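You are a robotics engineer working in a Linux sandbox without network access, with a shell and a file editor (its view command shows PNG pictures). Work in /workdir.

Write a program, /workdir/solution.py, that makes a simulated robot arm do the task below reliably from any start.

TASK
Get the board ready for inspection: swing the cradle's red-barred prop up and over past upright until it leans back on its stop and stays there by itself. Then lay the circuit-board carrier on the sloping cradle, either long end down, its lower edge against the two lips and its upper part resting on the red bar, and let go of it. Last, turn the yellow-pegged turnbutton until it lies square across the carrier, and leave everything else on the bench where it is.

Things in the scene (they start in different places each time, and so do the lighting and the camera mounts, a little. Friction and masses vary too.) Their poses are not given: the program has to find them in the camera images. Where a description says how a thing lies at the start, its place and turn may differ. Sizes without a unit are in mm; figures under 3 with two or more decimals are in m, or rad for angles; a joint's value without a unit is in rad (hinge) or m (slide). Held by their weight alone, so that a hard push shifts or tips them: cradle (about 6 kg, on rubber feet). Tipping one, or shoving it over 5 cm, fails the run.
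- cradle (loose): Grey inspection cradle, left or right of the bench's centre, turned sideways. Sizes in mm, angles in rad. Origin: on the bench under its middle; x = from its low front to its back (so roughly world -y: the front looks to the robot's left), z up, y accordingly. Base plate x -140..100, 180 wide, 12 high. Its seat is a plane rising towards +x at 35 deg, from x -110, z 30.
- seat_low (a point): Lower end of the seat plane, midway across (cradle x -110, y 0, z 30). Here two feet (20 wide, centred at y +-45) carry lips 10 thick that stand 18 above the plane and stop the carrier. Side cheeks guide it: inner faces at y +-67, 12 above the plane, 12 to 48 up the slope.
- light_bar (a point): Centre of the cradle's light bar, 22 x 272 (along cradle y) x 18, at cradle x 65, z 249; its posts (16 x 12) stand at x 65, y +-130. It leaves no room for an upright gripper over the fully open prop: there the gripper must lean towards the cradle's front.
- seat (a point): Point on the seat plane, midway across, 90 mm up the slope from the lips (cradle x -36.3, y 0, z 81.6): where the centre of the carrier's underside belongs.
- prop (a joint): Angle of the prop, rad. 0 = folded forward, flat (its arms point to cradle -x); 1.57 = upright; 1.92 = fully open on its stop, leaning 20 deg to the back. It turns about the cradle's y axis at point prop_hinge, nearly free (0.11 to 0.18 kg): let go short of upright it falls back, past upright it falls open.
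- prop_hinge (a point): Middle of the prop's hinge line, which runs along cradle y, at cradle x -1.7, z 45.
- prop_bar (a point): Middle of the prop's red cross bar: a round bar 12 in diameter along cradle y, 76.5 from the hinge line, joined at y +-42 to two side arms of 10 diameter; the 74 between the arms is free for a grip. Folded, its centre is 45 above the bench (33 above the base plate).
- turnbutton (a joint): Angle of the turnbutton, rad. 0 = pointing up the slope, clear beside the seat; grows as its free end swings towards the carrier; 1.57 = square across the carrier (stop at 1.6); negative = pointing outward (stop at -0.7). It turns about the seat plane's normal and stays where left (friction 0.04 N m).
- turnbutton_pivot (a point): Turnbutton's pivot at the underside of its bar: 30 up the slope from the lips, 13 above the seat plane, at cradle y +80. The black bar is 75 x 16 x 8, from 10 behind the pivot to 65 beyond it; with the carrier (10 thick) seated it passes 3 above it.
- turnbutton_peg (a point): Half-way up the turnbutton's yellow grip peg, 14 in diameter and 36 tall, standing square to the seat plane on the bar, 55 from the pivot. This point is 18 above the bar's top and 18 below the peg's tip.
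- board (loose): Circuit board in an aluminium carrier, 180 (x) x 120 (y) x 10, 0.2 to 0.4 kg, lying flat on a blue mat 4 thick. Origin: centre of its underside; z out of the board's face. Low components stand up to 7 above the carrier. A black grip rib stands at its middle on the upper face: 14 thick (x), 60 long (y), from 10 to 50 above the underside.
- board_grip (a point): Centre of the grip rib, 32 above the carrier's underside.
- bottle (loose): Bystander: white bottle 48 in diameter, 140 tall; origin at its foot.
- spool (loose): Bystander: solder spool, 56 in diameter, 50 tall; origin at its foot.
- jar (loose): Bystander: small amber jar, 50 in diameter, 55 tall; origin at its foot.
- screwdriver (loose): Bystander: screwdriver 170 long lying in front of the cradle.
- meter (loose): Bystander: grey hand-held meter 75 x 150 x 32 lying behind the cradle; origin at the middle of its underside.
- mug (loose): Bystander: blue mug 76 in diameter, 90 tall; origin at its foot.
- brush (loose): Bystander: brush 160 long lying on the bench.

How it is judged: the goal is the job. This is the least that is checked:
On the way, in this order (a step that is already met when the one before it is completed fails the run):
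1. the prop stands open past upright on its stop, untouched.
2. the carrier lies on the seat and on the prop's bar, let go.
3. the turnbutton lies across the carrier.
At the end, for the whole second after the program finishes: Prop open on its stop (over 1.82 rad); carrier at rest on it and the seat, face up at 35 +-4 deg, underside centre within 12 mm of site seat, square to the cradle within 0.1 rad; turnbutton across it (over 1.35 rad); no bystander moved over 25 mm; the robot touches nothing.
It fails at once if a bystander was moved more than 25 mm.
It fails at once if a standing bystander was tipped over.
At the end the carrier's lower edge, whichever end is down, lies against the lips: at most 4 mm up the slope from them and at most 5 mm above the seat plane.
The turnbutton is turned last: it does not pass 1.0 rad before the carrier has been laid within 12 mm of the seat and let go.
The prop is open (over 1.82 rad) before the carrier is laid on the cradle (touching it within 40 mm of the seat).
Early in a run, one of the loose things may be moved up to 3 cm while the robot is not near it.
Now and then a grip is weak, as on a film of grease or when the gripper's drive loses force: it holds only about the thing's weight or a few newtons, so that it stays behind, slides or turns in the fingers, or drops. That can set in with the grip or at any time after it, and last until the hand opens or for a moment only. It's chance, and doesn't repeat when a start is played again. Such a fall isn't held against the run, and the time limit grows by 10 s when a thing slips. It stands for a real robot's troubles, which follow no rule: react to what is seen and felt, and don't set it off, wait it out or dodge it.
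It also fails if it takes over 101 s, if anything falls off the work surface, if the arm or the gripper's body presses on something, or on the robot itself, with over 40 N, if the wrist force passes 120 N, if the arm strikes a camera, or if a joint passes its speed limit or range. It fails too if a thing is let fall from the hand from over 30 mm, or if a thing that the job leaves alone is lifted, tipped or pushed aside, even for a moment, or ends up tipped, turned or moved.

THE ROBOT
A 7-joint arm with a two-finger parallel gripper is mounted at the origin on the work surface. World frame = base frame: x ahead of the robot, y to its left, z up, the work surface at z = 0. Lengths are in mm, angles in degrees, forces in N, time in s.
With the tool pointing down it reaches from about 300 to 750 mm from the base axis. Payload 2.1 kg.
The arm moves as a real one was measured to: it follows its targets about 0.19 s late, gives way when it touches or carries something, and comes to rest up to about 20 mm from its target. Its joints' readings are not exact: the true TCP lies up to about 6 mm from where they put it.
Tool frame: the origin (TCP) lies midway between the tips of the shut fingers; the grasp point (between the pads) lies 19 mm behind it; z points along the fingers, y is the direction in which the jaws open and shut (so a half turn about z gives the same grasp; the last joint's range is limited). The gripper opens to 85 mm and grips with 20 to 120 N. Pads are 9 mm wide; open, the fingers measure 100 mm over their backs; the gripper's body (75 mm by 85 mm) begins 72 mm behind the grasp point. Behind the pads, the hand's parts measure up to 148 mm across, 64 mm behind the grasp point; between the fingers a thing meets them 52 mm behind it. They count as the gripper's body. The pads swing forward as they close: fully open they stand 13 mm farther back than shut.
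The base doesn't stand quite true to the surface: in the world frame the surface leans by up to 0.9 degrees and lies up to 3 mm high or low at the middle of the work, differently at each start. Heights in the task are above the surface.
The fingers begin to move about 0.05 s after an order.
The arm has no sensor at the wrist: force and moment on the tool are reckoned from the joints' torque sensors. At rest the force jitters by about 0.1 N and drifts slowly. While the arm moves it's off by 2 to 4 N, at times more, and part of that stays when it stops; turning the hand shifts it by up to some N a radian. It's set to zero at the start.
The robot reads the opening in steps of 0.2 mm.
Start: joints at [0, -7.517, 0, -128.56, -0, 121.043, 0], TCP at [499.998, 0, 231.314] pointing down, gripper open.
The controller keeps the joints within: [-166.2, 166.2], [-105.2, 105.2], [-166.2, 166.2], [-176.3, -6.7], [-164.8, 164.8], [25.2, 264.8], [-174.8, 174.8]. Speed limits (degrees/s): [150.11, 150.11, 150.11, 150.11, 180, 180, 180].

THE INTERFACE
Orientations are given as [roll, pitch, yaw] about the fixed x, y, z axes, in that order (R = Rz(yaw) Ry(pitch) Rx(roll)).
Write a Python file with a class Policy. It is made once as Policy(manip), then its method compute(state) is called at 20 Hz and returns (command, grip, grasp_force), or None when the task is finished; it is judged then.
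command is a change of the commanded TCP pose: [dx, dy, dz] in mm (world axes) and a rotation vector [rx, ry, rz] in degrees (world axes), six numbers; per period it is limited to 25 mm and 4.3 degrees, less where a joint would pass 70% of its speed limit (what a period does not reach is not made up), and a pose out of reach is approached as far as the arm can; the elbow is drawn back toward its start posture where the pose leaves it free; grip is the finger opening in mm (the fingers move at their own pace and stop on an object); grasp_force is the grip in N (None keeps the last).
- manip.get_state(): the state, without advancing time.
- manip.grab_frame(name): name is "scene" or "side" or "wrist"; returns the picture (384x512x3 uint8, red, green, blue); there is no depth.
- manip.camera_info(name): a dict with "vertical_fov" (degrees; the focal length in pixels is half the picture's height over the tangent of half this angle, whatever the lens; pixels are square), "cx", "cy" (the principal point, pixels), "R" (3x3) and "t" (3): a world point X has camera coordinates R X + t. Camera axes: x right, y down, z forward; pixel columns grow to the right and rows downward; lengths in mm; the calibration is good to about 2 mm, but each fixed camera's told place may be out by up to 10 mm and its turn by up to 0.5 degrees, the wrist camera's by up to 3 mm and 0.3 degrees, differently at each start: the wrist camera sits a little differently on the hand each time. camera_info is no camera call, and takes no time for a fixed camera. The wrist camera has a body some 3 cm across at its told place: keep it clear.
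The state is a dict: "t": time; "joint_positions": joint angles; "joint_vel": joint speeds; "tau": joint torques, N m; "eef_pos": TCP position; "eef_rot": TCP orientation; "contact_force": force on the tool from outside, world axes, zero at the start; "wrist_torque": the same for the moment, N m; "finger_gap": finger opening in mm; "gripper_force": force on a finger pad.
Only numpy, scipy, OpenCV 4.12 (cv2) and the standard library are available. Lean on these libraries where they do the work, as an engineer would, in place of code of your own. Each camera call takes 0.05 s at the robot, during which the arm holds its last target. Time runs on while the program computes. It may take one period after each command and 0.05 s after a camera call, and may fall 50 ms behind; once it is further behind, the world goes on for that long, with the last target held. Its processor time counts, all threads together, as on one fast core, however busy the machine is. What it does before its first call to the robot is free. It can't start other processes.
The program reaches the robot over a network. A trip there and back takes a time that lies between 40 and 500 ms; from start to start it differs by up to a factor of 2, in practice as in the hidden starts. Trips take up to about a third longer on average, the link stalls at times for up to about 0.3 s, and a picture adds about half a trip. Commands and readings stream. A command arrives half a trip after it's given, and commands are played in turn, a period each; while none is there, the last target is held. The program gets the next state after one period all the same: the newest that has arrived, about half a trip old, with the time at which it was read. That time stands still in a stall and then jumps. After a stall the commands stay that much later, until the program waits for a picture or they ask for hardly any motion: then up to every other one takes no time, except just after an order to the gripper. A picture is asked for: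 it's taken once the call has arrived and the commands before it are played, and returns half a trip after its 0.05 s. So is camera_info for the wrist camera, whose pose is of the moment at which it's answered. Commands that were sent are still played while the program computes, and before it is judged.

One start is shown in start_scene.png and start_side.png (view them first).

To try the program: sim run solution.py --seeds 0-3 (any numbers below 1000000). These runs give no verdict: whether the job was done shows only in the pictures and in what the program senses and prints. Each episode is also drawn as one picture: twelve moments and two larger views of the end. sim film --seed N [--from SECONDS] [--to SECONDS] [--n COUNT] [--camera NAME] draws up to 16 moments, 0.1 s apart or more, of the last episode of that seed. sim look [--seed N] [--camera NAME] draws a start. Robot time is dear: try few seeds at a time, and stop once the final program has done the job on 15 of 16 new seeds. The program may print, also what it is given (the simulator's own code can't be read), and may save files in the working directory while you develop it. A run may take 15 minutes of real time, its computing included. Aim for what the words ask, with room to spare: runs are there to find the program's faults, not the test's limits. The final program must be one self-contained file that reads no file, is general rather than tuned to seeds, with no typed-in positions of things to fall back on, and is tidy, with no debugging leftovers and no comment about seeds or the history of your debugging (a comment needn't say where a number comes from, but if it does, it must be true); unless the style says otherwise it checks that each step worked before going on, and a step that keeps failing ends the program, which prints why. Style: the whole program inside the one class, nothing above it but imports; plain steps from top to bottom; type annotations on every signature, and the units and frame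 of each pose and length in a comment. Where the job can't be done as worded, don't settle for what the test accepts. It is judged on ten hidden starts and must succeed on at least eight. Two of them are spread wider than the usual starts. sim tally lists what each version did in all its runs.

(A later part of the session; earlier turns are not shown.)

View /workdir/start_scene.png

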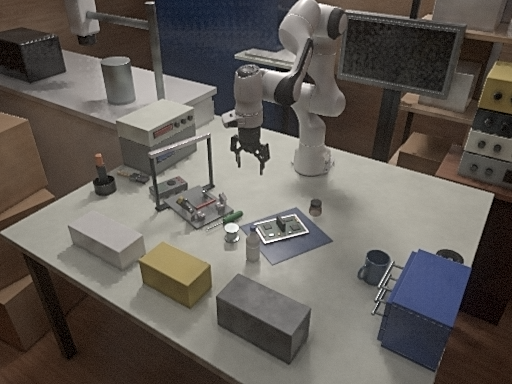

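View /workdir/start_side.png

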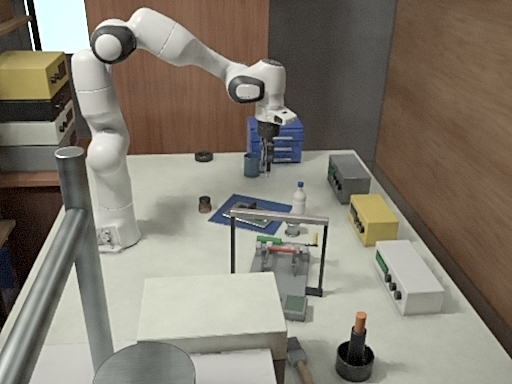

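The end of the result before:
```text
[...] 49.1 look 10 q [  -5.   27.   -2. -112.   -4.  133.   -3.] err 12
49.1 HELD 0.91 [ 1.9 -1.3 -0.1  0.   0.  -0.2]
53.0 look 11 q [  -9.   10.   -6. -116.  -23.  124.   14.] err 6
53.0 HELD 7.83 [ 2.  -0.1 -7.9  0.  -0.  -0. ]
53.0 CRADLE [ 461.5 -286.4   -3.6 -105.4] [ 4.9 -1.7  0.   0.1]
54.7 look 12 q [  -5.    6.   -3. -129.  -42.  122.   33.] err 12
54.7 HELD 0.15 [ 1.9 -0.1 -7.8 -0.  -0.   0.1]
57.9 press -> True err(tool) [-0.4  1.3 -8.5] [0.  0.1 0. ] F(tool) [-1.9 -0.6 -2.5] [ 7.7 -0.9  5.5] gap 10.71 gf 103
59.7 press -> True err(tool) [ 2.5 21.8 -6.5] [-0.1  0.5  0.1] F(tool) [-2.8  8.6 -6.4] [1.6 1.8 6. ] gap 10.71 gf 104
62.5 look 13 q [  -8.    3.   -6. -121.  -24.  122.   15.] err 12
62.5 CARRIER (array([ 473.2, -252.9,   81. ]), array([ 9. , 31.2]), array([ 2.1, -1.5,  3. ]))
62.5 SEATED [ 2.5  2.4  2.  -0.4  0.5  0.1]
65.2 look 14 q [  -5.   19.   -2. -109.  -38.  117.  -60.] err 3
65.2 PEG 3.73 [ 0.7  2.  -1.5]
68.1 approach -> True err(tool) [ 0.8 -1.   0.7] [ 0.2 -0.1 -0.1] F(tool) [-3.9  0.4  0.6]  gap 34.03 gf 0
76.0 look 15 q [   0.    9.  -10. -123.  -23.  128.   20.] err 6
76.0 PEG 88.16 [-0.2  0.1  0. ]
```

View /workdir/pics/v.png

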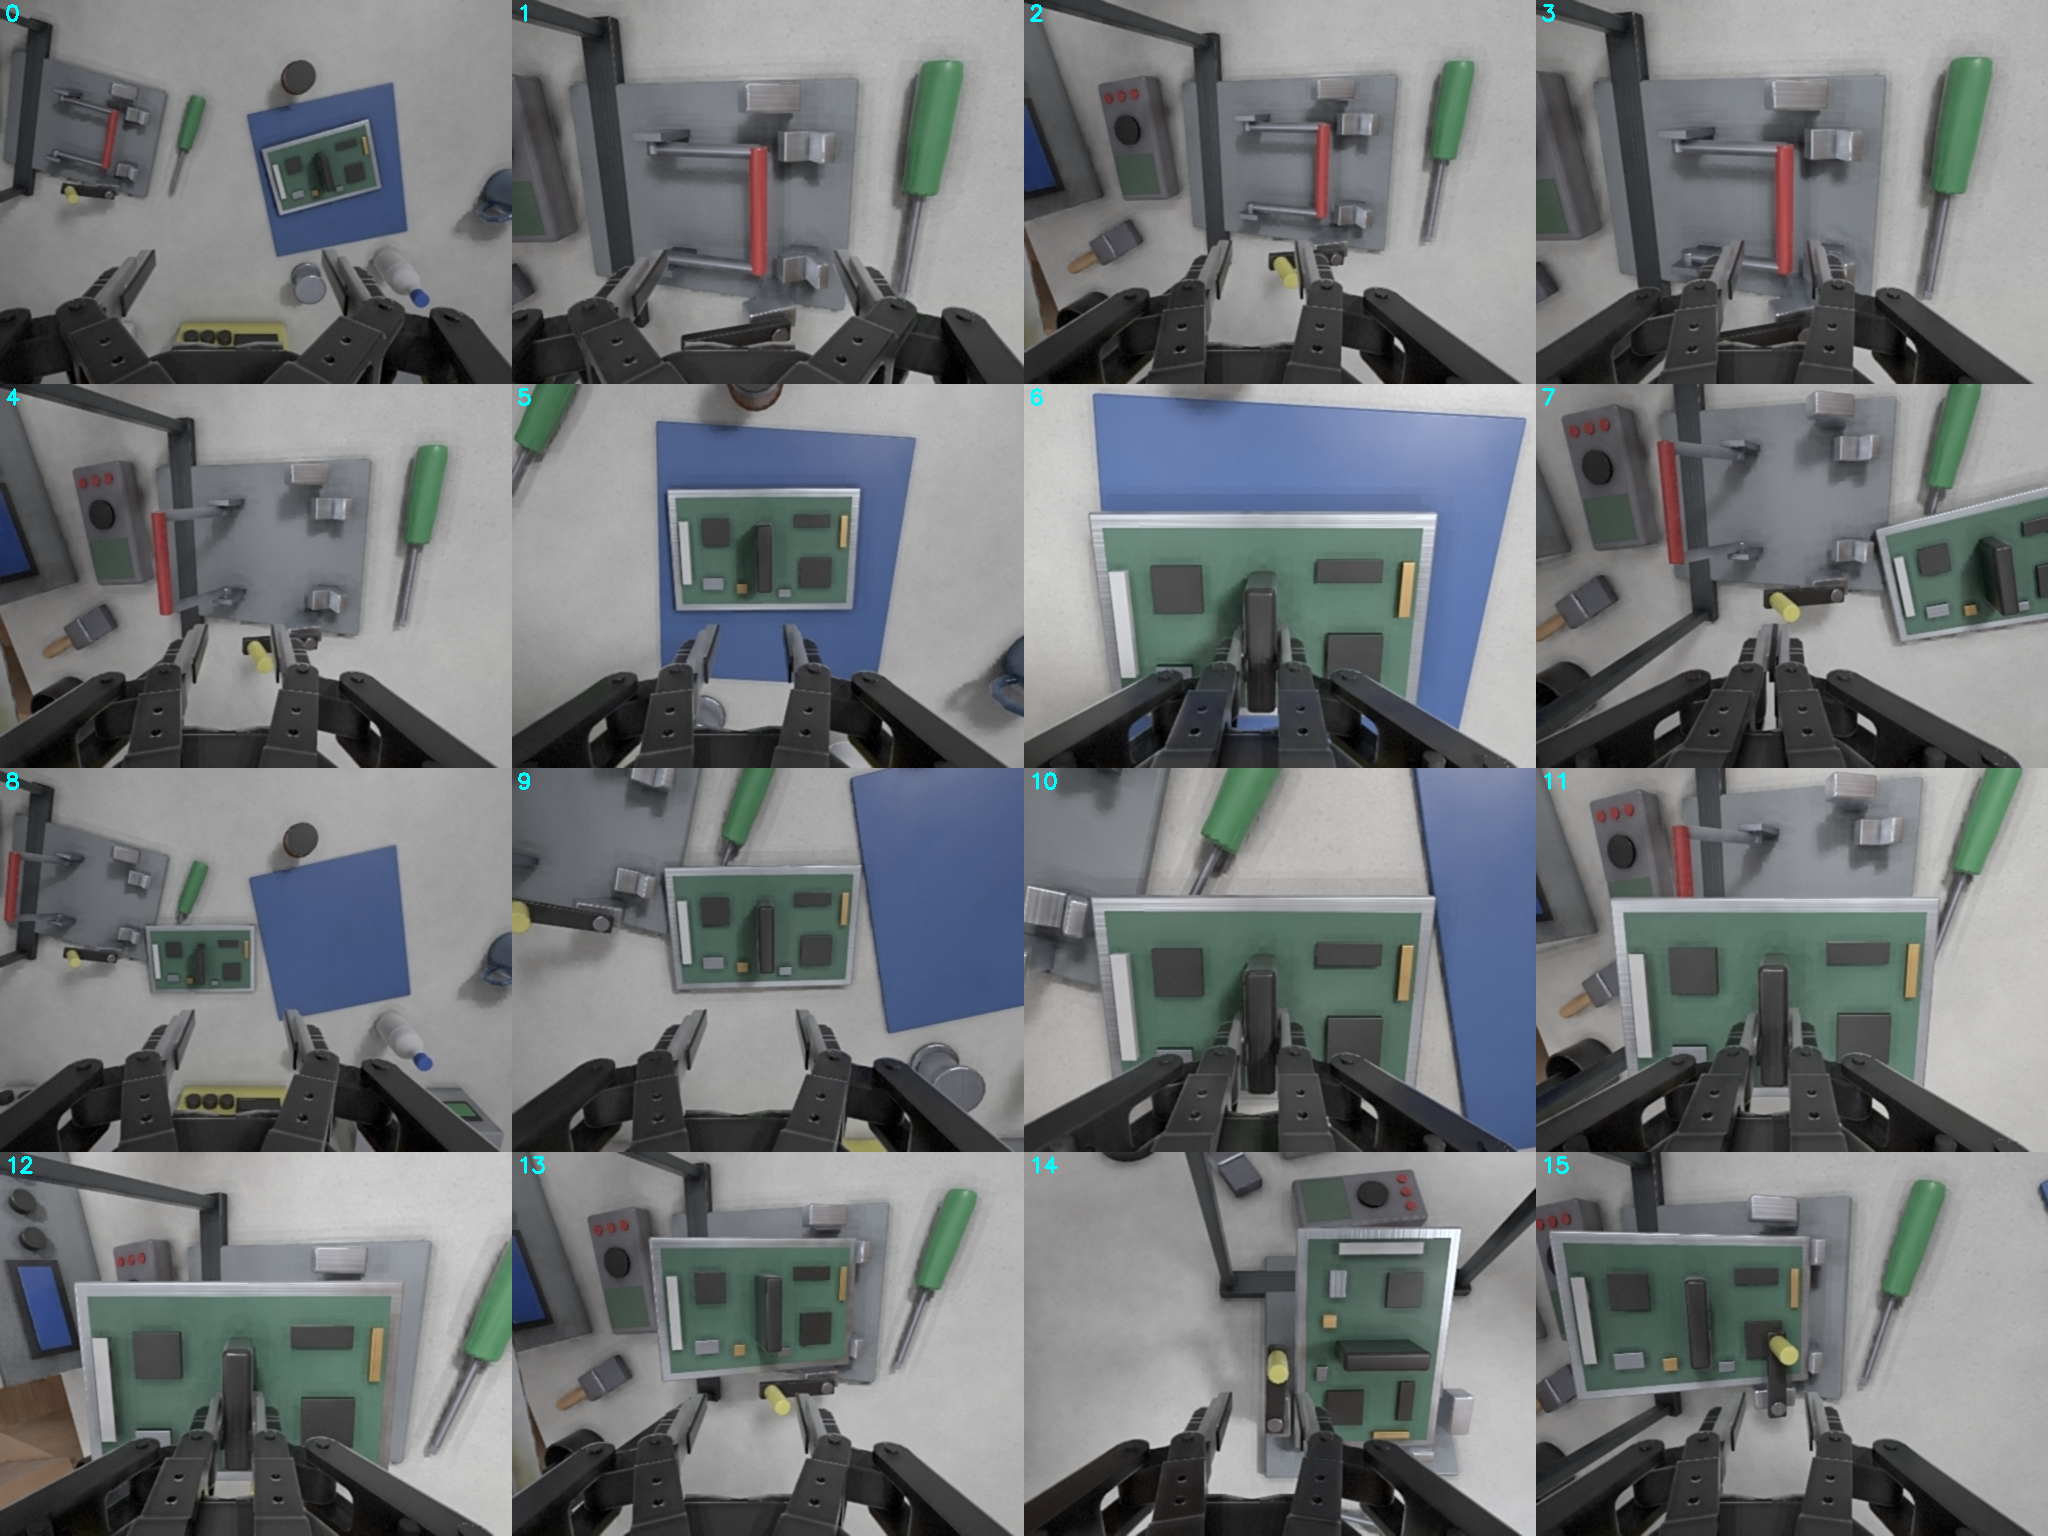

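```bash
cd /workdir; cat solution.py | sed -n 1,480p
```

```bash
cd /workdir; sed -n '480,$p' solution.py
```

```text
from collections.abc import Callable, Generator, Sequence
from typing import Any

import cv2
import numpy as np
from scipy.ndimage import map_coordinates
from scipy.optimize import least_squares
from scipy.spatial.transform import Rotation


class Policy:
    """Opens the cradle's prop, lays the carrier on the cradle and closes the turnbutton.

    Lengths are in mm, angles in degrees, forces in N and times in s. A pose is a 4x4 matrix that
    maps a thing's own frame into the world frame, unless its comment names another. Frames:
      cradle   on the bench under its middle, x from front to back, z up
      slope    midway between the lips on the seat plane, x up the slope, z out of the plane
      carrier  centre of the underside, x along the long side, z out of the face
      tool     at the fingertips, y along the jaws' travel, z along the fingers
    Everything is measured with the wrist camera from close by, so that the errors of the joint
    readings largely cancel. Steps are generators that yield one command per period.
    """

    Command = tuple[list[float], float, float]  # pose change (mm, deg, world), opening, grip force
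    Step = Generator[Command, None, Any]
    View = tuple[np.ndarray, np.ndarray]  # white-balanced RGB picture, camera pose (world)

    # Cradle
    SLOPE_ORIGIN = (-110.0, 0.0, 30.0)  # mm, cradle frame
    SLOPE_ANGLE = 35.0  # deg
    HINGE = (-1.7, 0.0, 45.0)  # mm, cradle frame
    PROP_LENGTH = 76.5  # mm, hinge line to red bar
    PROP_OPEN = 110.0  # deg, on its stop
    BAR_RADIUS, BAR_LENGTH = 6.0, 91.5  # mm
    SEAT = (90.0, 0.0, 0.0)  # mm, slope frame
    PIVOT = (30.0, 80.0, 39.0)  # mm, slope frame: the turnbutton's axis, level with mid-peg
    PEG_ARM, PEG_RADIUS, PEG_LENGTH = 55.0, 7.0, 36.0  # mm

    # Carrier, mm in its own frame: corners of the green face, and where the rib is gripped
    FACE = np.array([[83, 53, 10.5], [-83, 53, 10.5], [-83, -53, 10.5], [83, -53, 10.5]])
    RIB_GRIP = (0.0, 0.0, 35.0)
    RIB_THICKNESS = 14.0

    # Robot
    PERIOD = 0.05  # s
    LAG_PERIODS = 8  # from giving a command to reading its effect
    TRIM_GAIN = 0.06  # share of the pose error added to the trim in each period
    # Per joint: link offset a and d (m) and twist (deg), as modified Denavit-Hartenberg parameters
    LINKS = ((0, 0.333, 0), (0, 0, -90), (0, 0.316, 90), (0.0825, 0, 90), (-0.0825, 0.384, -90),
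             (0, 0, 90), (0.088, 0, 90))
    JOINT_STIFFNESS = np.diag((40, 30, 50, 25, 35, 25, 10))  # N m/rad
    TOOL_STIFFNESS = np.diag((750, 750, 750, 15, 15, 15))  # N/m and N m/rad
    JOINT_FRICTION = np.array((0.4, 0.4, 0.6, 1.1, 0.55, 0.7, 0.3))  # N m, the part to cancel
    PAD_DEPTH = 19.0  # mm, from the fingertips back to the grasp point
    BLOCKED_FORCE = 30.0  # N, change of force at which a move is broken off
    HIGH_CROSSING = 315.0  # mm, world z of the fingertips at which the carrier clears the light bar
    LOW_CROSSING = 195.0  # mm, the same for the tallest bystander
    SURVEY_POINTS = ((500, 0, 400), (500, 260, 400), (500, -220, 400))  # mm, world
    ATTEMPTS = 4

    def __init__(self, manip: Any) -> None:
        self.manip = manip
        info = manip.camera_info("wrist")
        self.state = manip.get_state()
        focal = 192.0 / np.tan(np.radians(info["vertical_fov"] / 2))  # pixels
        self.lens = np.array([[focal, 0, info["cx"]], [0, focal, info["cy"]], [0, 0, 1]])
        camera = np.linalg.inv(self.pose(info["t"], Rotation.from_matrix(info["R"])))
        self.mount = np.linalg.inv(self.tool()) @ camera  # camera pose, tool frame

        self.goal = self.tool()  # where the tool is wanted
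        self.sent = self.tool()  # sum of all commands given
        self.trim = np.zeros(6)  # offset against sag: mm and deg, world axes
        self.trimmed_at = -1.0  # s, time of the last reading that went into the trim
        self.opening, self.grip_force = 85.0, 20.0

        self.cradle: np.ndarray | None = None  # pose
        self.carrier: np.ndarray | None = None  # pose
        self.landmark: np.ndarray | None = None  # the cradle's pose as the open red bar shows it
        self.held: np.ndarray | None = None  # pose of the gripped carrier, tool frame
        self.button = 0.0  # deg, the turnbutton's angle as last seen
        self.script = self.job()

    def compute(self, state: dict[str, Any]) -> Command | None:
        self.state = state
        try:
            return next(self.script, None)
        except RuntimeError as reason:
            print(f"Stopped at {state['t']:.1f} s: {reason}")
            return None

    # ---------------------------------------------------------------- the job

    def job(self) -> Step:
        yield from self.survey()
        yield from self.measure_cradle()
        yield from self.repeat("opening the prop", self.open_prop)
        yield from self.repeat("laying the carrier", self.lay_carrier)
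        yield from self.repeat("turning the turnbutton", self.turn_button)
        print(f"Done at {self.state['t']:.1f} s.")

    def repeat(self, name: str, step: Callable[[], Step]) -> Step:
        """Runs a step, which returns what went wrong or None, until it has worked."""
        for _ in range(self.ATTEMPTS):
            fault = yield from step()
            if fault is None:
                return
            print(f"{self.state['t']:.1f} s, {name}: {fault}")
        raise RuntimeError(f"{name} failed {self.ATTEMPTS} times")

    def survey(self) -> Step:
        """Looks down from high up until the cradle and the carrier are roughly known."""
        for point in self.SURVEY_POINTS:
            yield from self.move(self.pose(point, Rotation.from_euler("x", 180, degrees=True)))
            view = yield from self.look()
            if self.cradle is None:
                self.cradle = self.spot_cradle(view)
            if self.carrier is None:
                self.carrier = self.spot_carrier(view)
            if self.cradle is not None and self.carrier is not None:
                return
        raise RuntimeError(f"the {'cradle' if self.cradle is None else 'carrier'} is not in sight")

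    def measure_cradle(self) -> Step:
        """Measures the cradle's pose from a close view of the folded red bar."""
        for _ in range(self.ATTEMPTS):
            yield from self.travel(self.bar_grasp(0) @ self.pose((0, 0, -80)))
            view = yield from self.look()
            cradle = self.find_cradle(view, 0)
            if cradle is not None:
                self.cradle = cradle
                return
            self.cradle = self.spot_cradle(view, 0, shortest=40.0)
            if self.cradle is None:
                yield from self.move(self.pose((0, 0, 200)) @ self.goal)
                yield from self.survey()
        raise RuntimeError("the red bar could not be measured")

    def open_prop(self) -> Step:
        """Grips the red bar, carries it round the hinge to the stop and lets go."""
        self.opening = 38.0
        yield from self.move(self.bar_grasp(0) @ self.pose((0, 0, -45)), speed=150)
        if (yield from self.approach(self.bar_grasp(0))):
            if (yield from self.grip(20.0, 2 * self.BAR_RADIUS)):
                yield from self.follow(lambda u: self.bar_grasp(u * self.PROP_OPEN), 3.2,
                                       stop=self.hand_empty)
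                yield from self.wait(self.LAG_PERIODS)
        yield from self.release(34.0)
        yield from self.back_off(60)

        yield from self.move(self.viewpoint(self.rib_grasp(self.seat()), 120))
        self.landmark = self.find_cradle((yield from self.look()), self.PROP_OPEN, whole=False)
        if self.landmark is None or np.linalg.norm(self.landmark[:2, 3] - self.cradle[:2, 3]) > 25:
            yield from self.measure_cradle()
            return "the bar is not on its stop"
        return None

    def lay_carrier(self) -> Step:
        """Fetches the carrier from wherever it lies and seats it."""
        yield from self.measure_carrier()
        for step in (self.pick_carrier, self.carry_carrier, self.seat_carrier):
            fault = yield from step()
            if fault is not None:
                return fault
        return None

    def measure_carrier(self) -> Step:
        """Measures the carrier's pose from above, searching the bench if it is not there."""
        for attempt in range(self.ATTEMPTS):
            if self.carrier is None:
                yield from self.move(self.above(self.goal, self.HIGH_CROSSING))
                yield from self.survey()
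            standoff = self.pose((15, 35 * attempt, -150))  # tool frame; moving on sheds any glare
            yield from self.travel(self.rib_grasp(self.carrier) @ standoff)
            view = yield from self.look()
            self.carrier = self.find_carrier(view, self.carrier)
            if self.carrier is not None:
                return
            self.carrier = self.spot_carrier(view)
        raise RuntimeError("the carrier could not be measured")

    def pick_carrier(self) -> Step:
        """Grips the rib and lifts the carrier a little, to see that the grip holds."""
        grasp = self.rib_grasp(self.carrier)
        self.opening = 48.0
        yield from self.move(grasp @ self.pose((0, 0, -65)), speed=150)
        fault = "the fingers missed the rib"
        if (yield from self.approach(grasp)) and (yield from self.grip(100.0, self.RIB_THICKNESS)):
            # The jaws square and centre the rib; along it the carrier stays where it lay.
            self.held = np.linalg.inv(self.grasp(self.pose(self.RIB_GRIP)))
            self.held[[0, 2], 3] = (np.linalg.inv(self.tool()) @ self.carrier)[[0, 2], 3]
            yield from self.move(grasp @ self.pose((0, 0, -26)), speed=60)
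            if self.update_held((yield from self.look())) < 7:
                return None
            fault = "the carrier slipped in the fingers"
            if not self.hand_empty():
                yield from self.press(grasp[:3, 2], 26, 3.0)
        yield from self.release(48.0)
        yield from self.back_off(70)
        return fault

    def carry_carrier(self) -> Step:
        """Brings the carrier over the seat, and looks again at it and at the cradle."""
        yield from self.back_off(75)
        beside_seat = self.seat() @ self.pose((5, 60, 0))  # the red bar shows past the carrier
        yield from self.travel(self.viewpoint(self.rib_grasp(beside_seat), 100), 200, self.hand_empty)
        view = yield from self.look()
        if self.hand_empty():
            self.opening, self.carrier = 48.0, None
            return "the carrier dropped on the way"
        self.update_held(view)
        landmark = self.find_cradle(view, self.PROP_OPEN, whole=False)
        if landmark is not None and 8 < np.linalg.norm(landmark[:2, 3] - self.landmark[:2, 3]) < 45:
            print("The cradle has been moved.")
            self.cradle = landmark @ np.linalg.inv(self.landmark) @ self.cradle
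            self.landmark = landmark
        return None

    def lower_carrier(self) -> Step:
        """Lowers the carrier onto the seat a little up the slope, shifting aside if it catches."""
        for aside in (0.0, -4.0, 4.0):  # mm, cradle y
            # The way down starts well clear of the lips and of the turnbutton (mm, seat frame).
            start, end = np.array((19, aside - 10, 66)), np.array((7, aside - 1, 0))
            poised = self.seat() @ self.pose(start)
            yield from self.move(poised @ np.linalg.inv(self.held), speed=120)
            self.update_held((yield from self.look()))
            yield from self.move(poised @ np.linalg.inv(self.held), speed=120)
            yield from self.press(poised[:3, :3] @ (end - start), 100, 5.0, speed=24, trimmed=True)
            if self.hand_empty():
                return "the carrier dropped over the seat"
            height = (np.linalg.inv(self.seat()) @ self.tool() @ self.held)[2, 3]  # mm
            if height < 10:
                return None
            print(f"The carrier caught on something {height:.0f} mm above the seat.")
        if height > 25:
            raise RuntimeError("the way down to the seat is blocked")
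        return None

    def seat_carrier(self) -> Step:
        """Lowers the carrier, slides it down to the lips, lets go and checks how it lies."""
        fault = yield from self.lower_carrier()
        up_slope, _, normal = self.slope()[:3, :3].T
        if fault is None:
            self.trim /= 2  # part of it was for the carrier's weight and the friction going down
            self.goal = self.pose(-6 * normal) @ self.tool()  # keeps a light pressure on the seat
            if not (yield from self.press(-up_slope, 45, 9.0)):
                fault = "the lips were not felt"
        yield from self.release(48.0, preload=-5 * up_slope)
        yield from self.back_off(48)

        yield from self.move(self.viewpoint(self.rib_grasp(self.seat() @ self.pose((0, 20, 0))), 125))
        self.carrier = self.find_carrier((yield from self.look()), self.seat())
        if self.carrier is None:
            return "the carrier is not to be seen on the seat"
        return fault or self.seating_fault(self.carrier)

    def seating_fault(self, carrier: np.ndarray) -> str | None:
        """What is wrong with the way a carrier with this pose lies on the cradle, if anything."""
        error = self.difference(self.nearest_end(np.linalg.inv(self.seat()) @ carrier), np.eye(4))
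        if np.any(np.abs(error) > (6, 11, 8, 4, 3.5, 4)):
            return f"the carrier lies off the seat by {np.round(error, 1)} (mm, deg)"
        return None

    def turn_button(self) -> Step:
        """Grips the peg, carries it round the pivot until the bar lies across, and lets go."""
        self.opening = 34.0
        yield from self.move(self.peg_grasp(self.button) @ self.pose((0, 0, -75)))
        start, offset = self.find_peg((yield from self.look()))

        def grasp_at(angle: float) -> np.ndarray:
            """Tool pose on the peg. The offset fades as the hand turns to the seat's own yaw."""
            return self.pose(offset * (90 - angle) / max(90 - start, 45)) @ self.peg_grasp(angle)

        yield from self.move(grasp_at(start) @ self.pose((0, 0, -45)), speed=150)
        if (yield from self.approach(grasp_at(start))):
            if (yield from self.grip(20.0, 2 * self.PEG_RADIUS)):
                yield from self.follow(lambda u: grasp_at(start + u * (91 - start)), 3.0)
                yield from self.settle()
        yield from self.release(32.0)
        yield from self.back_off(42)

        yield from self.move(self.viewpoint(self.peg_grasp(90), 85))
        self.button, _ = self.find_peg((yield from self.look()))
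        return None if self.button > 84 else f"the turnbutton stands at {self.button:.0f} deg"

    # ---------------------------------------------------------------- places and grasps

    def slope(self) -> np.ndarray:
        tilt = Rotation.from_euler("y", -self.SLOPE_ANGLE, degrees=True)
        return self.cradle @ self.pose(self.SLOPE_ORIGIN, tilt)

    def seat(self) -> np.ndarray:
        """Pose of the carrier where it belongs."""
        return self.slope() @ self.pose(self.SEAT)

    def bar_centre(self, angle: float) -> np.ndarray:
        """Middle of the red bar (mm, cradle frame) at a prop angle."""
        arm = Rotation.from_euler("y", angle, degrees=True).apply((-self.PROP_LENGTH, 0, 0))
        return self.HINGE + arm

    def peg_centre(self, angle: float) -> np.ndarray:
        """Middle of the peg (mm, slope frame) at a turnbutton angle."""
        arm = Rotation.from_euler("z", -angle, degrees=True).apply((self.PEG_ARM, 0, 0))
        return self.PIVOT + arm

    def grasp(self, frame: np.ndarray) -> np.ndarray:
        """Tool pose with the grasp point at a frame's origin, fingers along -z, jaws along x."""
        turn = Rotation.from_euler("xz", (180, 90), degrees=True)
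        return frame @ self.pose((0, 0, -self.PAD_DEPTH), turn)

    def bar_grasp(self, angle: float) -> np.ndarray:
        """Tool pose on the red bar. The hand leans to the front to pass under the light bar."""
        lean = np.interp(angle, (0, self.PROP_OPEN), (15, 30))
        tilt = Rotation.from_euler("y", -lean, degrees=True)
        return self.grasp(self.cradle @ self.pose(self.bar_centre(angle), tilt))

    def rib_grasp(self, carrier: np.ndarray) -> np.ndarray:
        """Tool pose on the rib of a carrier with this pose, from the side that suits the wrist."""
        return self.nearest_end(self.grasp(carrier @ self.pose(self.RIB_GRIP)))

    def peg_grasp(self, angle: float) -> np.ndarray:
        """Tool pose on the peg, with the jaws along its path and so clear of the carrier's rib.

        Where the arm is stretched, the hand leans about the jaws' axis, away from the pivot.
        """
        wrist = self.apply(self.seat(), np.array((0, 0, 300)))  # mm, world
        lean = np.interp(np.linalg.norm(wrist[:2]), (560, 680), (0, 18))
        turn = Rotation.from_euler("ZX", (min(90 - angle, 100), lean), degrees=True)
        return self.grasp(self.slope() @ self.pose(self.peg_centre(angle) + (0, 0, 9), turn))

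    def viewpoint(self, grasp: np.ndarray, distance: float) -> np.ndarray:
        """Tool pose at a distance from a grasp on the slope, leaning less so as to stay in reach."""
        upright = np.r_[0, 0, 0, 15 * self.cradle[:3, 1]]  # deg about the cradle's y axis
        return self.shifted(grasp, upright) @ self.pose((0, 0, -distance))

    def above(self, tool: np.ndarray, height: float) -> np.ndarray:
        """Upright tool pose over a tool pose, at a world height or more, clear of the light bar."""
        place = self.apply(np.linalg.inv(self.cradle), tool[:3, 3])  # mm, cradle frame
        if abs(place[0]) < 90 and abs(place[1]) < 140 and place[2] < self.HIGH_CROSSING:
            place[0] = -90
        x, y, z = self.apply(self.cradle, place)
        yaw = np.degrees(np.arctan2(tool[1, 0], tool[0, 0]))
        return self.pose((x, y, max(z, height)), Rotation.from_euler("xz", (180, yaw), degrees=True))

    # ---------------------------------------------------------------- moving

    def tool(self) -> np.ndarray:
        """The tool's pose as last read."""
        turn = Rotation.from_euler("xyz", self.state["eef_rot"], degrees=True)
        return self.pose(self.state["eef_pos"], turn)

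    def force(self) -> np.ndarray:
        """Force on the tool, world axes."""
        return np.array(self.state["contact_force"], float)

    def hand_empty(self) -> bool:
        """Whether the fingers have shut on nothing."""
        return self.state["finger_gap"] < 5

    def command(self) -> Command:
        """This period's command: the change of the arm's target that brings the tool to the goal."""
        target = self.shifted(self.goal, self.trim + self.friction_lead())
        change = self.difference(target, self.sent)
        change /= max(1.0, np.linalg.norm(change[:3]) / 24, np.linalg.norm(change[3:]) / 4.2)
        self.sent = self.shifted(self.sent, change)
        return change.tolist(), self.opening, self.grip_force

    def jacobian(self) -> np.ndarray:
        """Motion of the tool (m and rad, world axes) per rad of each joint."""
        tip, frame, columns = np.asarray(self.state["eef_pos"]) / 1000, np.eye(4), []
        for (a, d, twist), angle in zip(self.LINKS, self.state["joint_positions"]):
            turn = Rotation.from_euler("XZ", (twist, angle), degrees=True)
            frame = frame @ self.pose((a, 0, 0), turn) @ self.pose((0, 0, d))
            columns.append(np.r_[np.cross(frame[:3, 2], tip - frame[:3, 3]), frame[:3, 2]])
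        return np.array(columns).T

    def friction_lead(self) -> np.ndarray:
        """Offset of the target (mm and deg, world) that cancels most of the joints' friction.

        The arm is soft, and would otherwise stick several mm short of the goal.
        """
        jacobian = self.jacobian()
        units = np.repeat((1000, np.degrees(1)), 3)
        shortfall = np.linalg.pinv(jacobian) @ (self.difference(self.goal, self.tool()) / units)
        torques = self.JOINT_FRICTION * np.clip(np.degrees(shortfall) / 0.25, -1, 1)
        stiffness = self.JOINT_STIFFNESS + jacobian.T @ self.TOOL_STIFFNESS @ jacobian
        return units * (jacobian @ np.linalg.solve(stiffness, torques))

    def adjust_trim(self, heading: np.ndarray) -> None:
        """Integrates the pose error, but for the lag along the heading (world; unit or zero)."""
        if self.state["t"] == self.trimmed_at:
            return
        self.trimmed_at = self.state["t"]
        error = self.difference(self.goal, self.tool())
        error[:3] -= heading * (error[:3] @ heading)
        limit = np.array((30, 30, 30, 5, 5, 5))  # mm and deg
        self.trim = np.clip(self.trim + self.TRIM_GAIN * error, -limit, limit)

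    def wait(self, periods: int, until: Callable[[], bool] = lambda: False) -> Step:
        for _ in range(periods):
            if until():
                return
            yield self.command()

    def follow(self, path: Callable[[float], np.ndarray], duration: float,
               stop: Callable[[], bool] = lambda: False, across: np.ndarray | None = None) -> Step:
        """Leads the goal smoothly along path(0..1). Returns False if it was broken off.

        With `across`, a unit vector (world), errors across that direction are trimmed on the way.
        """
        unloaded = self.force()
        for u in np.linspace(0, 1, int(duration / self.PERIOD) + 2)[1:]:
            if stop() or np.linalg.norm(self.force() - unloaded) > self.BLOCKED_FORCE:
                return False
            self.goal = path(u * u * (3 - 2 * u))
            if across is not None:
                self.adjust_trim(across)
            yield self.command()
        return True

    def move(self, target: np.ndarray, speed: float = 250.0,
             stop: Callable[[], bool] = lambda: False) -> Step:
        """Straight move through free space to a tool pose, at a mean speed in mm/s."""
        start, change = self.goal, self.difference(target, self.goal)
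        duration = 0.2 + max(np.linalg.norm(change[:3]) / speed, np.linalg.norm(change[3:]) / 55)
        arrived = yield from self.follow(lambda u: self.shifted(start, u * change), duration, stop)
        if not arrived and not stop():
            raise RuntimeError("the arm ran into something")

    def travel(self, target: np.ndarray, speed: float = 280.0,
               stop: Callable[[], bool] = lambda: False) -> Step:
        """Moves to a tool pose, crossing upright at a height that clears what stands in between."""
        ends = self.apply(np.linalg.inv(self.cradle), np.array([self.goal[:3, 3], target[:3, 3]]))
        if np.linalg.norm(ends[0, :2] - ends[1, :2]) > 90:
            passes_light_bar = ends[:, 0].max() > -20
            height = self.HIGH_CROSSING if passes_light_bar else self.LOW_CROSSING
            for waypoint in (self.above(self.goal, height), self.above(target, height)):
                yield from self.move(waypoint, speed, stop)
        yield from self.move(target, 180, stop)

    def settle(self) -> Step:
        """Trims until the tool stands at the goal, as nearly as the joints' friction allows."""
        yield from self.wait(self.LAG_PERIODS)
        for _ in range(24):
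            error = self.difference(self.goal, self.tool())
            if np.linalg.norm(error[:3]) < 1.5 and np.linalg.norm(error[3:]) < 0.7:
                return
            self.adjust_trim(np.zeros(3))
            yield self.command()

    def approach(self, target: np.ndarray) -> Step:
        """Slow, trimmed straight move to a tool pose. Returns False if the way was blocked."""
        yield from self.wait(self.LAG_PERIODS)
        start, change = self.goal, self.difference(target, self.goal)
        distance = np.linalg.norm(change[:3])
        unloaded = self.force()
        arrived = yield from self.follow(
            lambda u: self.shifted(start, u * change), 0.3 + distance / 45,
            stop=lambda: np.linalg.norm(self.force() - unloaded) > 12, across=change[:3] / distance)
        if arrived:
            yield from self.settle()
        return arrived

    def press(self, direction: np.ndarray, reach: float, force: float, speed: float = 16.0,
              trimmed: bool = False) -> Step:
        """Creeps along a direction (world) until it is resisted by a force. Returns whether it was."""
        direction = direction / np.linalg.norm(direction)
        unloaded = self.force()
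        stride = speed * self.PERIOD  # mm
        for _ in range(int(reach / stride)):
            if (unloaded - self.force()) @ direction > force:
                return True
            self.goal = self.pose(stride * direction) @ self.goal
            if trimmed:
                self.adjust_trim(direction)
            yield self.command()
        return False

    def back_off(self, distance: float) -> Step:
        """Draws the hand back along its fingers."""
        start = self.goal
```

```text
        start = self.goal
        yield from self.follow(lambda u: start @ self.pose((0, 0, -u * distance)),
                               0.4 + distance / 150)

    def grip(self, force: float, thickness: float) -> Step:
        """Shuts the fingers. Returns whether they stopped on something of the given thickness."""
        self.opening, self.grip_force = 0.0, force
        yield from self.wait(50, until=lambda: self.state["finger_gap"] < thickness + 5)
        yield from self.wait(6)
        return abs(self.state["finger_gap"] - thickness) < 5

    def release(self, opening: float, preload: Sequence[float] = (0, 0, 0)) -> Step:
        """Opens the fingers, first easing the arm's strain to `preload` (mm, world) lest it spring."""
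        self.goal = self.pose(preload) @ self.tool()
        yield from self.wait(4)
        self.opening = opening
        yield from self.wait(50, until=lambda: self.state["finger_gap"] > opening - 3)

    # ---------------------------------------------------------------- seeing

    def look(self) -> Step:
        """Lets the arm come to rest and returns a view from the wrist camera."""
        for period in range(30):
            velocity = self.jacobian()[:3] @ np.radians(self.state["joint_vel"])  # m/s
            if period >= self.LAG_PERIODS and np.linalg.norm(velocity) < 0.008:
                break
            yield [0.0] * 6, self.opening, self.grip_force
        picture = self.manip.grab_frame("wrist").astype(np.float32)
        self.state = self.manip.get_state()
        error = self.difference(self.goal, self.tool())
        if np.linalg.norm(error[:3]) > 18:  # commands were cut short at the edge of the arm's reach
            self.sent = self.shifted(self.sent, -error)
        return self.balanced(picture), self.tool() @ self.mount

    @staticmethod
    def balanced(picture: np.ndarray) -> np.ndarray:
        """The picture smoothed, and scaled so that its greyish parts come out neutral."""
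        pixels = picture[::4, ::4].reshape(-1, 3)
        grey = pixels[(np.ptp(pixels, axis=1) < 0.2 * pixels.max(axis=1)) & (pixels[:, 1] > 60)]
        tint = np.median(grey / grey.mean(axis=1, keepdims=True), axis=0) if len(grey) else 1
        return cv2.GaussianBlur((picture / tint).astype(np.float32), (0, 0), 0.7)

    @staticmethod
    def colour(view: View, name: str) -> tuple[np.ndarray, np.ndarray]:
        """How strongly each pixel shows a colour, and the mask of pixels of that colour."""
        red, green, blue = cv2.split(view[0])
        total = red + green + blue + 30
        if name == "red":
            strength, least = red - np.maximum(green, blue), 0.11 * total
        elif name == "yellow":
            strength, least = np.minimum(red, green) - blue, 0.07 * total
        else:
            strength, least = np.minimum(green - red, 2 * (green - blue) + 4), 2 + 0.028 * total
        return strength, (strength > least).astype(np.uint8)

    def blobs(self, view: View, name: str) -> list[np.ndarray]:
        """Convex outlines (pixels) of the patches of a colour, largest first."""
        mask = cv2.morphologyEx(self.colour(view, name)[1], cv2.MORPH_OPEN, np.ones((3, 3)))
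        if name == "green":  # the rib and the components can cut the face in two
            mask = cv2.morphologyEx(mask, cv2.MORPH_CLOSE, np.ones((5, 5)))
        contours, _ = cv2.findContours(mask, cv2.RETR_EXTERNAL, cv2.CHAIN_APPROX_SIMPLE)
        hulls = sorted(map(cv2.convexHull, contours), key=cv2.contourArea, reverse=True)
        return [hull[:, 0].astype(np.float32) for hull in hulls if cv2.contourArea(hull) > 100]

    def project(self, points: np.ndarray, camera: np.ndarray) -> np.ndarray:
        """Pixels of points (mm, world) for a camera pose."""
        rays = (points - camera[:3, 3]) @ camera[:3, :3] @ self.lens.T
        return rays[:, :2] / rays[:, 2:]

    def footprint(self, outline: np.ndarray, camera: np.ndarray,
                  height: float) -> tuple[np.ndarray, float, float]:
        """Pose (x along the long side), length and width of an outline laid at a world height."""
        rays = np.c_[outline, np.ones(len(outline))] @ np.linalg.inv(self.lens).T @ camera[:3, :3].T
        points = camera[:3, 3] + rays * (height - camera[2, 3]) / rays[:, 2:]
        centre, sides, yaw = cv2.minAreaRect(points[:, :2].astype(np.float32))
        turn = Rotation.from_euler("z", yaw + 90 * (sides[1] > sides[0]), degrees=True)
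        return self.nearest_end(self.pose((*centre, height), turn)), max(sides), min(sides)

    def spot_cradle(self, view: View, angle: float = 0.0, shortest: float = 72.0) -> np.ndarray | None:
        """Rough pose of the cradle from the red bar at a prop angle.

        The bar's end nearer the robot must show, with at least `shortest` of its length.
        """
        centre = self.bar_centre(angle)
        bench = 0.0 if self.cradle is None else self.cradle[2, 3]  # mm, world z
        for outline in self.blobs(view, "red"):
            bar, length, width = self.footprint(outline, view[1], bench + centre[2])
            if shortest < length < 115 and width < 30:
                middle = self.pose((max(self.BAR_LENGTH - length, 0) / 2, 0, 0),
                                   Rotation.from_euler("z", -90, degrees=True))
                return bar @ middle @ self.pose(-centre)
        return None

    def spot_carrier(self, view: View) -> np.ndarray | None:
        """Rough pose of the carrier, from as much of its green face as shows."""
        for outline in self.blobs(view, "green"):
            face, length, width = self.footprint(outline, view[1], 15.0)
            if 100 < length < 230 and 70 < width < 150:
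                return face @ self.pose((0, 0, -self.FACE[0, 2]))
        return None

    def find_cradle(self, view: View, angle: float, whole: bool = True) -> np.ndarray | None:
        """The cradle's pose from the red bar at a prop angle, or None if the bar is not in view.

        Unless the whole bar shows, it gives no range, and the cradle's height is taken as known.
        """
        guess = self.spot_cradle(view, angle, shortest=72.0 if whole else 22.0)
        if guess is None:
            return None
        along_y = Rotation.from_euler("x", 90, degrees=True)
        bar = self.apply(self.pose(self.bar_centre(angle), along_y),
                         self.cylinder(self.BAR_RADIUS, self.BAR_LENGTH))
        cradle, support = self.fit_outline(bar, guess, (20, 20, 8 if whole else 0, 0, 0, 10), view[1],
                                           self.colour(view, "red")[0])
        return cradle if support > (0.7 if whole else 0.3) else None

    def find_carrier(self, view: View, expected: np.ndarray) -> np.ndarray | None:
        """Pose of a carrier that lies face up, level or not, or None if there is none in view."""
        guesses = [expected, self.spot_carrier(view), self.carrier_from_corners(view)]
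        fits = [self.fit_face(view, guess)
                for guess in guesses if guess is not None]
        carrier, support = max(fits, key=lambda fit: fit[1])
        return carrier if support > 0.6 else None

    def carrier_from_corners(self, view: View) -> np.ndarray | None:
        """Rough pose of a carrier that may lie aslant, from the corners of its green face."""
        outlines = self.blobs(view, "green")
        if not outlines or len(outlines[0]) < 4:
            return None
        corners = cv2.approxPolyN(outlines[0][:, None], 4).reshape(-1, 2).astype(float)
        guesses = []
        for order in ((0, 1, 2, 3), (1, 2, 3, 0), (3, 2, 1, 0), (2, 1, 0, 3)):
            _, turns, shifts, errors = cv2.solvePnPGeneric(
                self.FACE, corners[list(order)], self.lens, None, flags=cv2.SOLVEPNP_SQPNP)
            for turn, shift, error in zip(turns, shifts, errors.ravel()):
                guess = view[1] @ self.pose(shift.ravel(), Rotation.from_rotvec(turn.ravel()))
                if guess[2, 2] > 0.6 and -40 < guess[2, 3] < 160:  # face up, near the bench
                    guesses.append((error, guess))
        return min(guesses, key=lambda entry: entry[0])[1] if guesses else None

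    def update_held(self, view: View) -> float:
        """Measures the gripped carrier anew. Returns how far it has slid (mm; inf if not seen)."""
        carrier, support = self.fit_face(view, self.tool() @ self.held, held=True)
        if self.hand_empty() or support < 0.75:
            return np.inf
        before, self.held = self.held, np.linalg.inv(self.tool()) @ carrier
        return abs(self.held[2, 3] - before[2, 3])

    def fit_face(self, view: View, guess: np.ndarray, held: bool = False) -> tuple[np.ndarray, float]:
        """Fits the carrier's face by its colour, then by the sharper edge of its bright frame."""
        green, mask = self.colour(view, "green")
        if self.coverage(self.apply(guess, self.FACE), view[1], mask) < 0.15:
            return guess, 0.0

        def usable(points: np.ndarray) -> np.ndarray:
            """Connectors hide the middle of each end; the hand hides a held carrier's far side."""
            return (points[:, 1] < -37) | ((points[:, 1] > 37) & (not held))  # mm, carrier frame

        play = (3, 10, 10, 0, 0, 1) if held else (20, 20, 20, 2, 2, 10)
        patches = np.zeros_like(green)
        for outline in self.blobs(view, "green"):
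            cv2.fillConvexPoly(patches, outline.astype(np.int32), 100.0)
        rough, _ = self.fit_outline(self.FACE, guess, play, view[1], patches, 24, usable)

        # Glare can wash out part of the green and mislead the rough fit, so the guess is tried too.
        dark_green = 2 * green - view[0].mean(axis=2)
        fits = [self.fit_outline(self.FACE, start, play, view[1], dark_green, reach, usable)
                for start, reach in ((rough, 3), (guess, 7))]
        return max(fits, key=lambda fit: fit[1])

    def find_peg(self, view: View) -> tuple[float, np.ndarray]:
        """The turnbutton's angle, and how far the peg is seen off its circle (mm, world)."""
        shape = self.cylinder(self.PEG_RADIUS, self.PEG_LENGTH)
        slope = self.slope()
        contrast, mask = self.colour(view, "yellow")
        guess = max((slope @ self.pose(self.peg_centre(angle)) for angle in range(-44, 98, 3)),
                    key=lambda peg: self.coverage(self.apply(peg, shape), view[1], mask))
        peg, support = self.fit_outline(shape, guess, (5, 5, 0, 0, 0, 0), view[1], contrast, reach=8)
        if support < 0.4:
            raise RuntimeError("the yellow peg is not in sight")
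        arm = (np.linalg.inv(slope) @ peg)[:3, 3] - self.PIVOT
        angle = float(np.degrees(np.arctan2(-arm[1], arm[0])))
        return angle, peg[:3, 3] - self.apply(slope, self.peg_centre(angle))

    def coverage(self, points: np.ndarray, camera: np.ndarray, mask: np.ndarray) -> float:
        """Share of the outline of some points (mm, world) that a mask fills."""
        hull = cv2.convexHull(np.round(self.project(points, camera)).astype(np.int32))
        return cv2.mean(mask, cv2.fillConvexPoly(np.zeros_like(mask), hull, 1))[0]

    def fit_outline(self, shape: np.ndarray, guess: np.ndarray, play: Sequence[float],
                    camera: np.ndarray, contrast: np.ndarray, reach: int = 12,
                    usable: Callable[[np.ndarray], np.ndarray] | None = None) -> tuple[np.ndarray, float]:
        """Fits the outline of a convex shape (points, own frame) to where an image falls off.

        `play` says how far the pose may be from the guess (mm and deg, own axes; 0 is fixed),
        `reach` how far edges are sought at first (pixels), and `usable` which points of the outline
        (own frame) count. Returns the pose and the share of the outline that lies on an edge.
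        """
        basis = np.diag(np.array(play, float))[:, np.flatnonzero(play)]

        def posed(x: np.ndarray) -> np.ndarray:
            return guess @ self.shifted(np.eye(4), basis @ x)

        def misfit(x: np.ndarray, points: np.ndarray, edges: np.ndarray, normals: np.ndarray) -> np.ndarray:
            pixels = self.project(self.apply(posed(x), points), camera)
            return np.r_[np.sum((pixels - edges) * normals, axis=1), x]

        x = np.zeros(basis.shape[1])
        for span in (reach, reach // 2 + 1, 2):
            points, normals = self.outline(shape, posed(x), camera)
            if usable is not None:
                points, normals = points[usable(points)], normals[usable(points)]
            starts = self.project(self.apply(posed(x), points), camera)
            edges, found = self.seek_edges(contrast, starts, normals, span)
            if found.mean() < 0.2:
                return guess, 0.0
            fit = least_squares(misfit, x, args=(points[found], edges[found], normals[found]),
                                loss="cauchy", f_scale=span / 4, max_nfev=15)
            x = fit.x
        return posed(x), np.sum(np.abs(fit.fun[:-len(x)]) < 1.0) / len(points)

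    def outline(self, shape: np.ndarray, pose: np.ndarray,
                camera: np.ndarray) -> tuple[np.ndarray, np.ndarray]:
        """Points (own frame) round a shape's outline, and its outward image normals."""
        pixels = self.project(self.apply(pose, shape), camera)
        first = cv2.convexHull(pixels.astype(np.float32), returnPoints=False).ravel()
        second = np.roll(first, -1)
        sides = pixels[second] - pixels[first]
        lengths = np.linalg.norm(sides, axis=1)
        shares = np.sqrt(lengths)  # short sides get more than their due: they fix a bar's length
        places = np.linspace(0, shares.sum(), 240, endpoint=False)
        side = np.searchsorted(np.cumsum(shares), places, side="right")
        remaining = ((np.cumsum(shares)[side] - places) / shares[side])[:, None]
        points = remaining * shape[first[side]] + (1 - remaining) * shape[second[side]]
        return points, (sides[:, ::-1] * (1, -1) / lengths[:, None])[side]

    @staticmethod
    def seek_edges(image: np.ndarray, starts: np.ndarray, normals: np.ndarray,
                   reach: int) -> tuple[np.ndarray, np.ndarray]:
        """Pixels where an image falls most steeply along each normal, and which falls are clear."""
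        offsets = np.arange(-reach - 1, reach + 1.1, 0.5)  # pixels
        probes = starts[:, None] + offsets[:, None] * normals[:, None]
        profiles = map_coordinates(image, probes.T[::-1], order=1, mode="nearest").T
        falls, offsets = profiles[:, :-4] - profiles[:, 4:], offsets[2:-2]
        steepest = falls.max(axis=1, keepdims=True)
        near = np.abs(offsets - offsets[falls.argmax(axis=1), None]) <= 2
        weights = np.maximum(falls - 0.5 * steepest, 0) * near + 1e-9
        edges = starts + normals * (weights @ offsets / weights.sum(axis=1))[:, None]
        return edges, steepest[:, 0] > 8

    # ---------------------------------------------------------------- geometry

    @staticmethod
    def pose(position: Sequence[float] = (0, 0, 0), turn: Rotation | None = None) -> np.ndarray:
        matrix = np.eye(4)
        matrix[:3, 3] = position
        if turn is not None:
            matrix[:3, :3] = turn.as_matrix()
        return matrix

    @staticmethod
    def apply(pose: np.ndarray, points: np.ndarray) -> np.ndarray:
        return points @ pose[:3, :3].T + pose[:3, 3]

    @staticmethod
    def difference(target: np.ndarray, start: np.ndarray) -> np.ndarray:
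        """Shift (mm) and rotation vector (deg) from start to target, in their parent's axes."""
        turn = Rotation.from_matrix(target[:3, :3] @ start[:3, :3].T)
        return np.r_[target[:3, 3] - start[:3, 3], turn.as_rotvec(degrees=True)]

    def shifted(self, pose: np.ndarray, change: np.ndarray) -> np.ndarray:
        """The pose after a change of the kind that `difference` returns."""
        turn = Rotation.from_rotvec(change[3:], degrees=True) * Rotation.from_matrix(pose[:3, :3])
        return self.pose(pose[:3, 3] + change[:3], turn)

    @staticmethod
    def nearest_end(pose: np.ndarray) -> np.ndarray:
        """The pose or its half turn about its own z, whichever has x nearer to its parent's x."""
        return pose if pose[0, 0] >= 0 else pose @ np.diag((-1.0, -1.0, 1.0, 1.0))

    @staticmethod
    def cylinder(radius: float, length: float) -> np.ndarray:
        """Points on both rims of a cylinder along z, centred on the origin (mm)."""
        angles = np.linspace(0, 2 * np.pi, 20, endpoint=False)
        return np.array([(radius * np.cos(angle), radius * np.sin(angle), z)
                         for z in (-length / 2, length / 2) for angle in angles])
```

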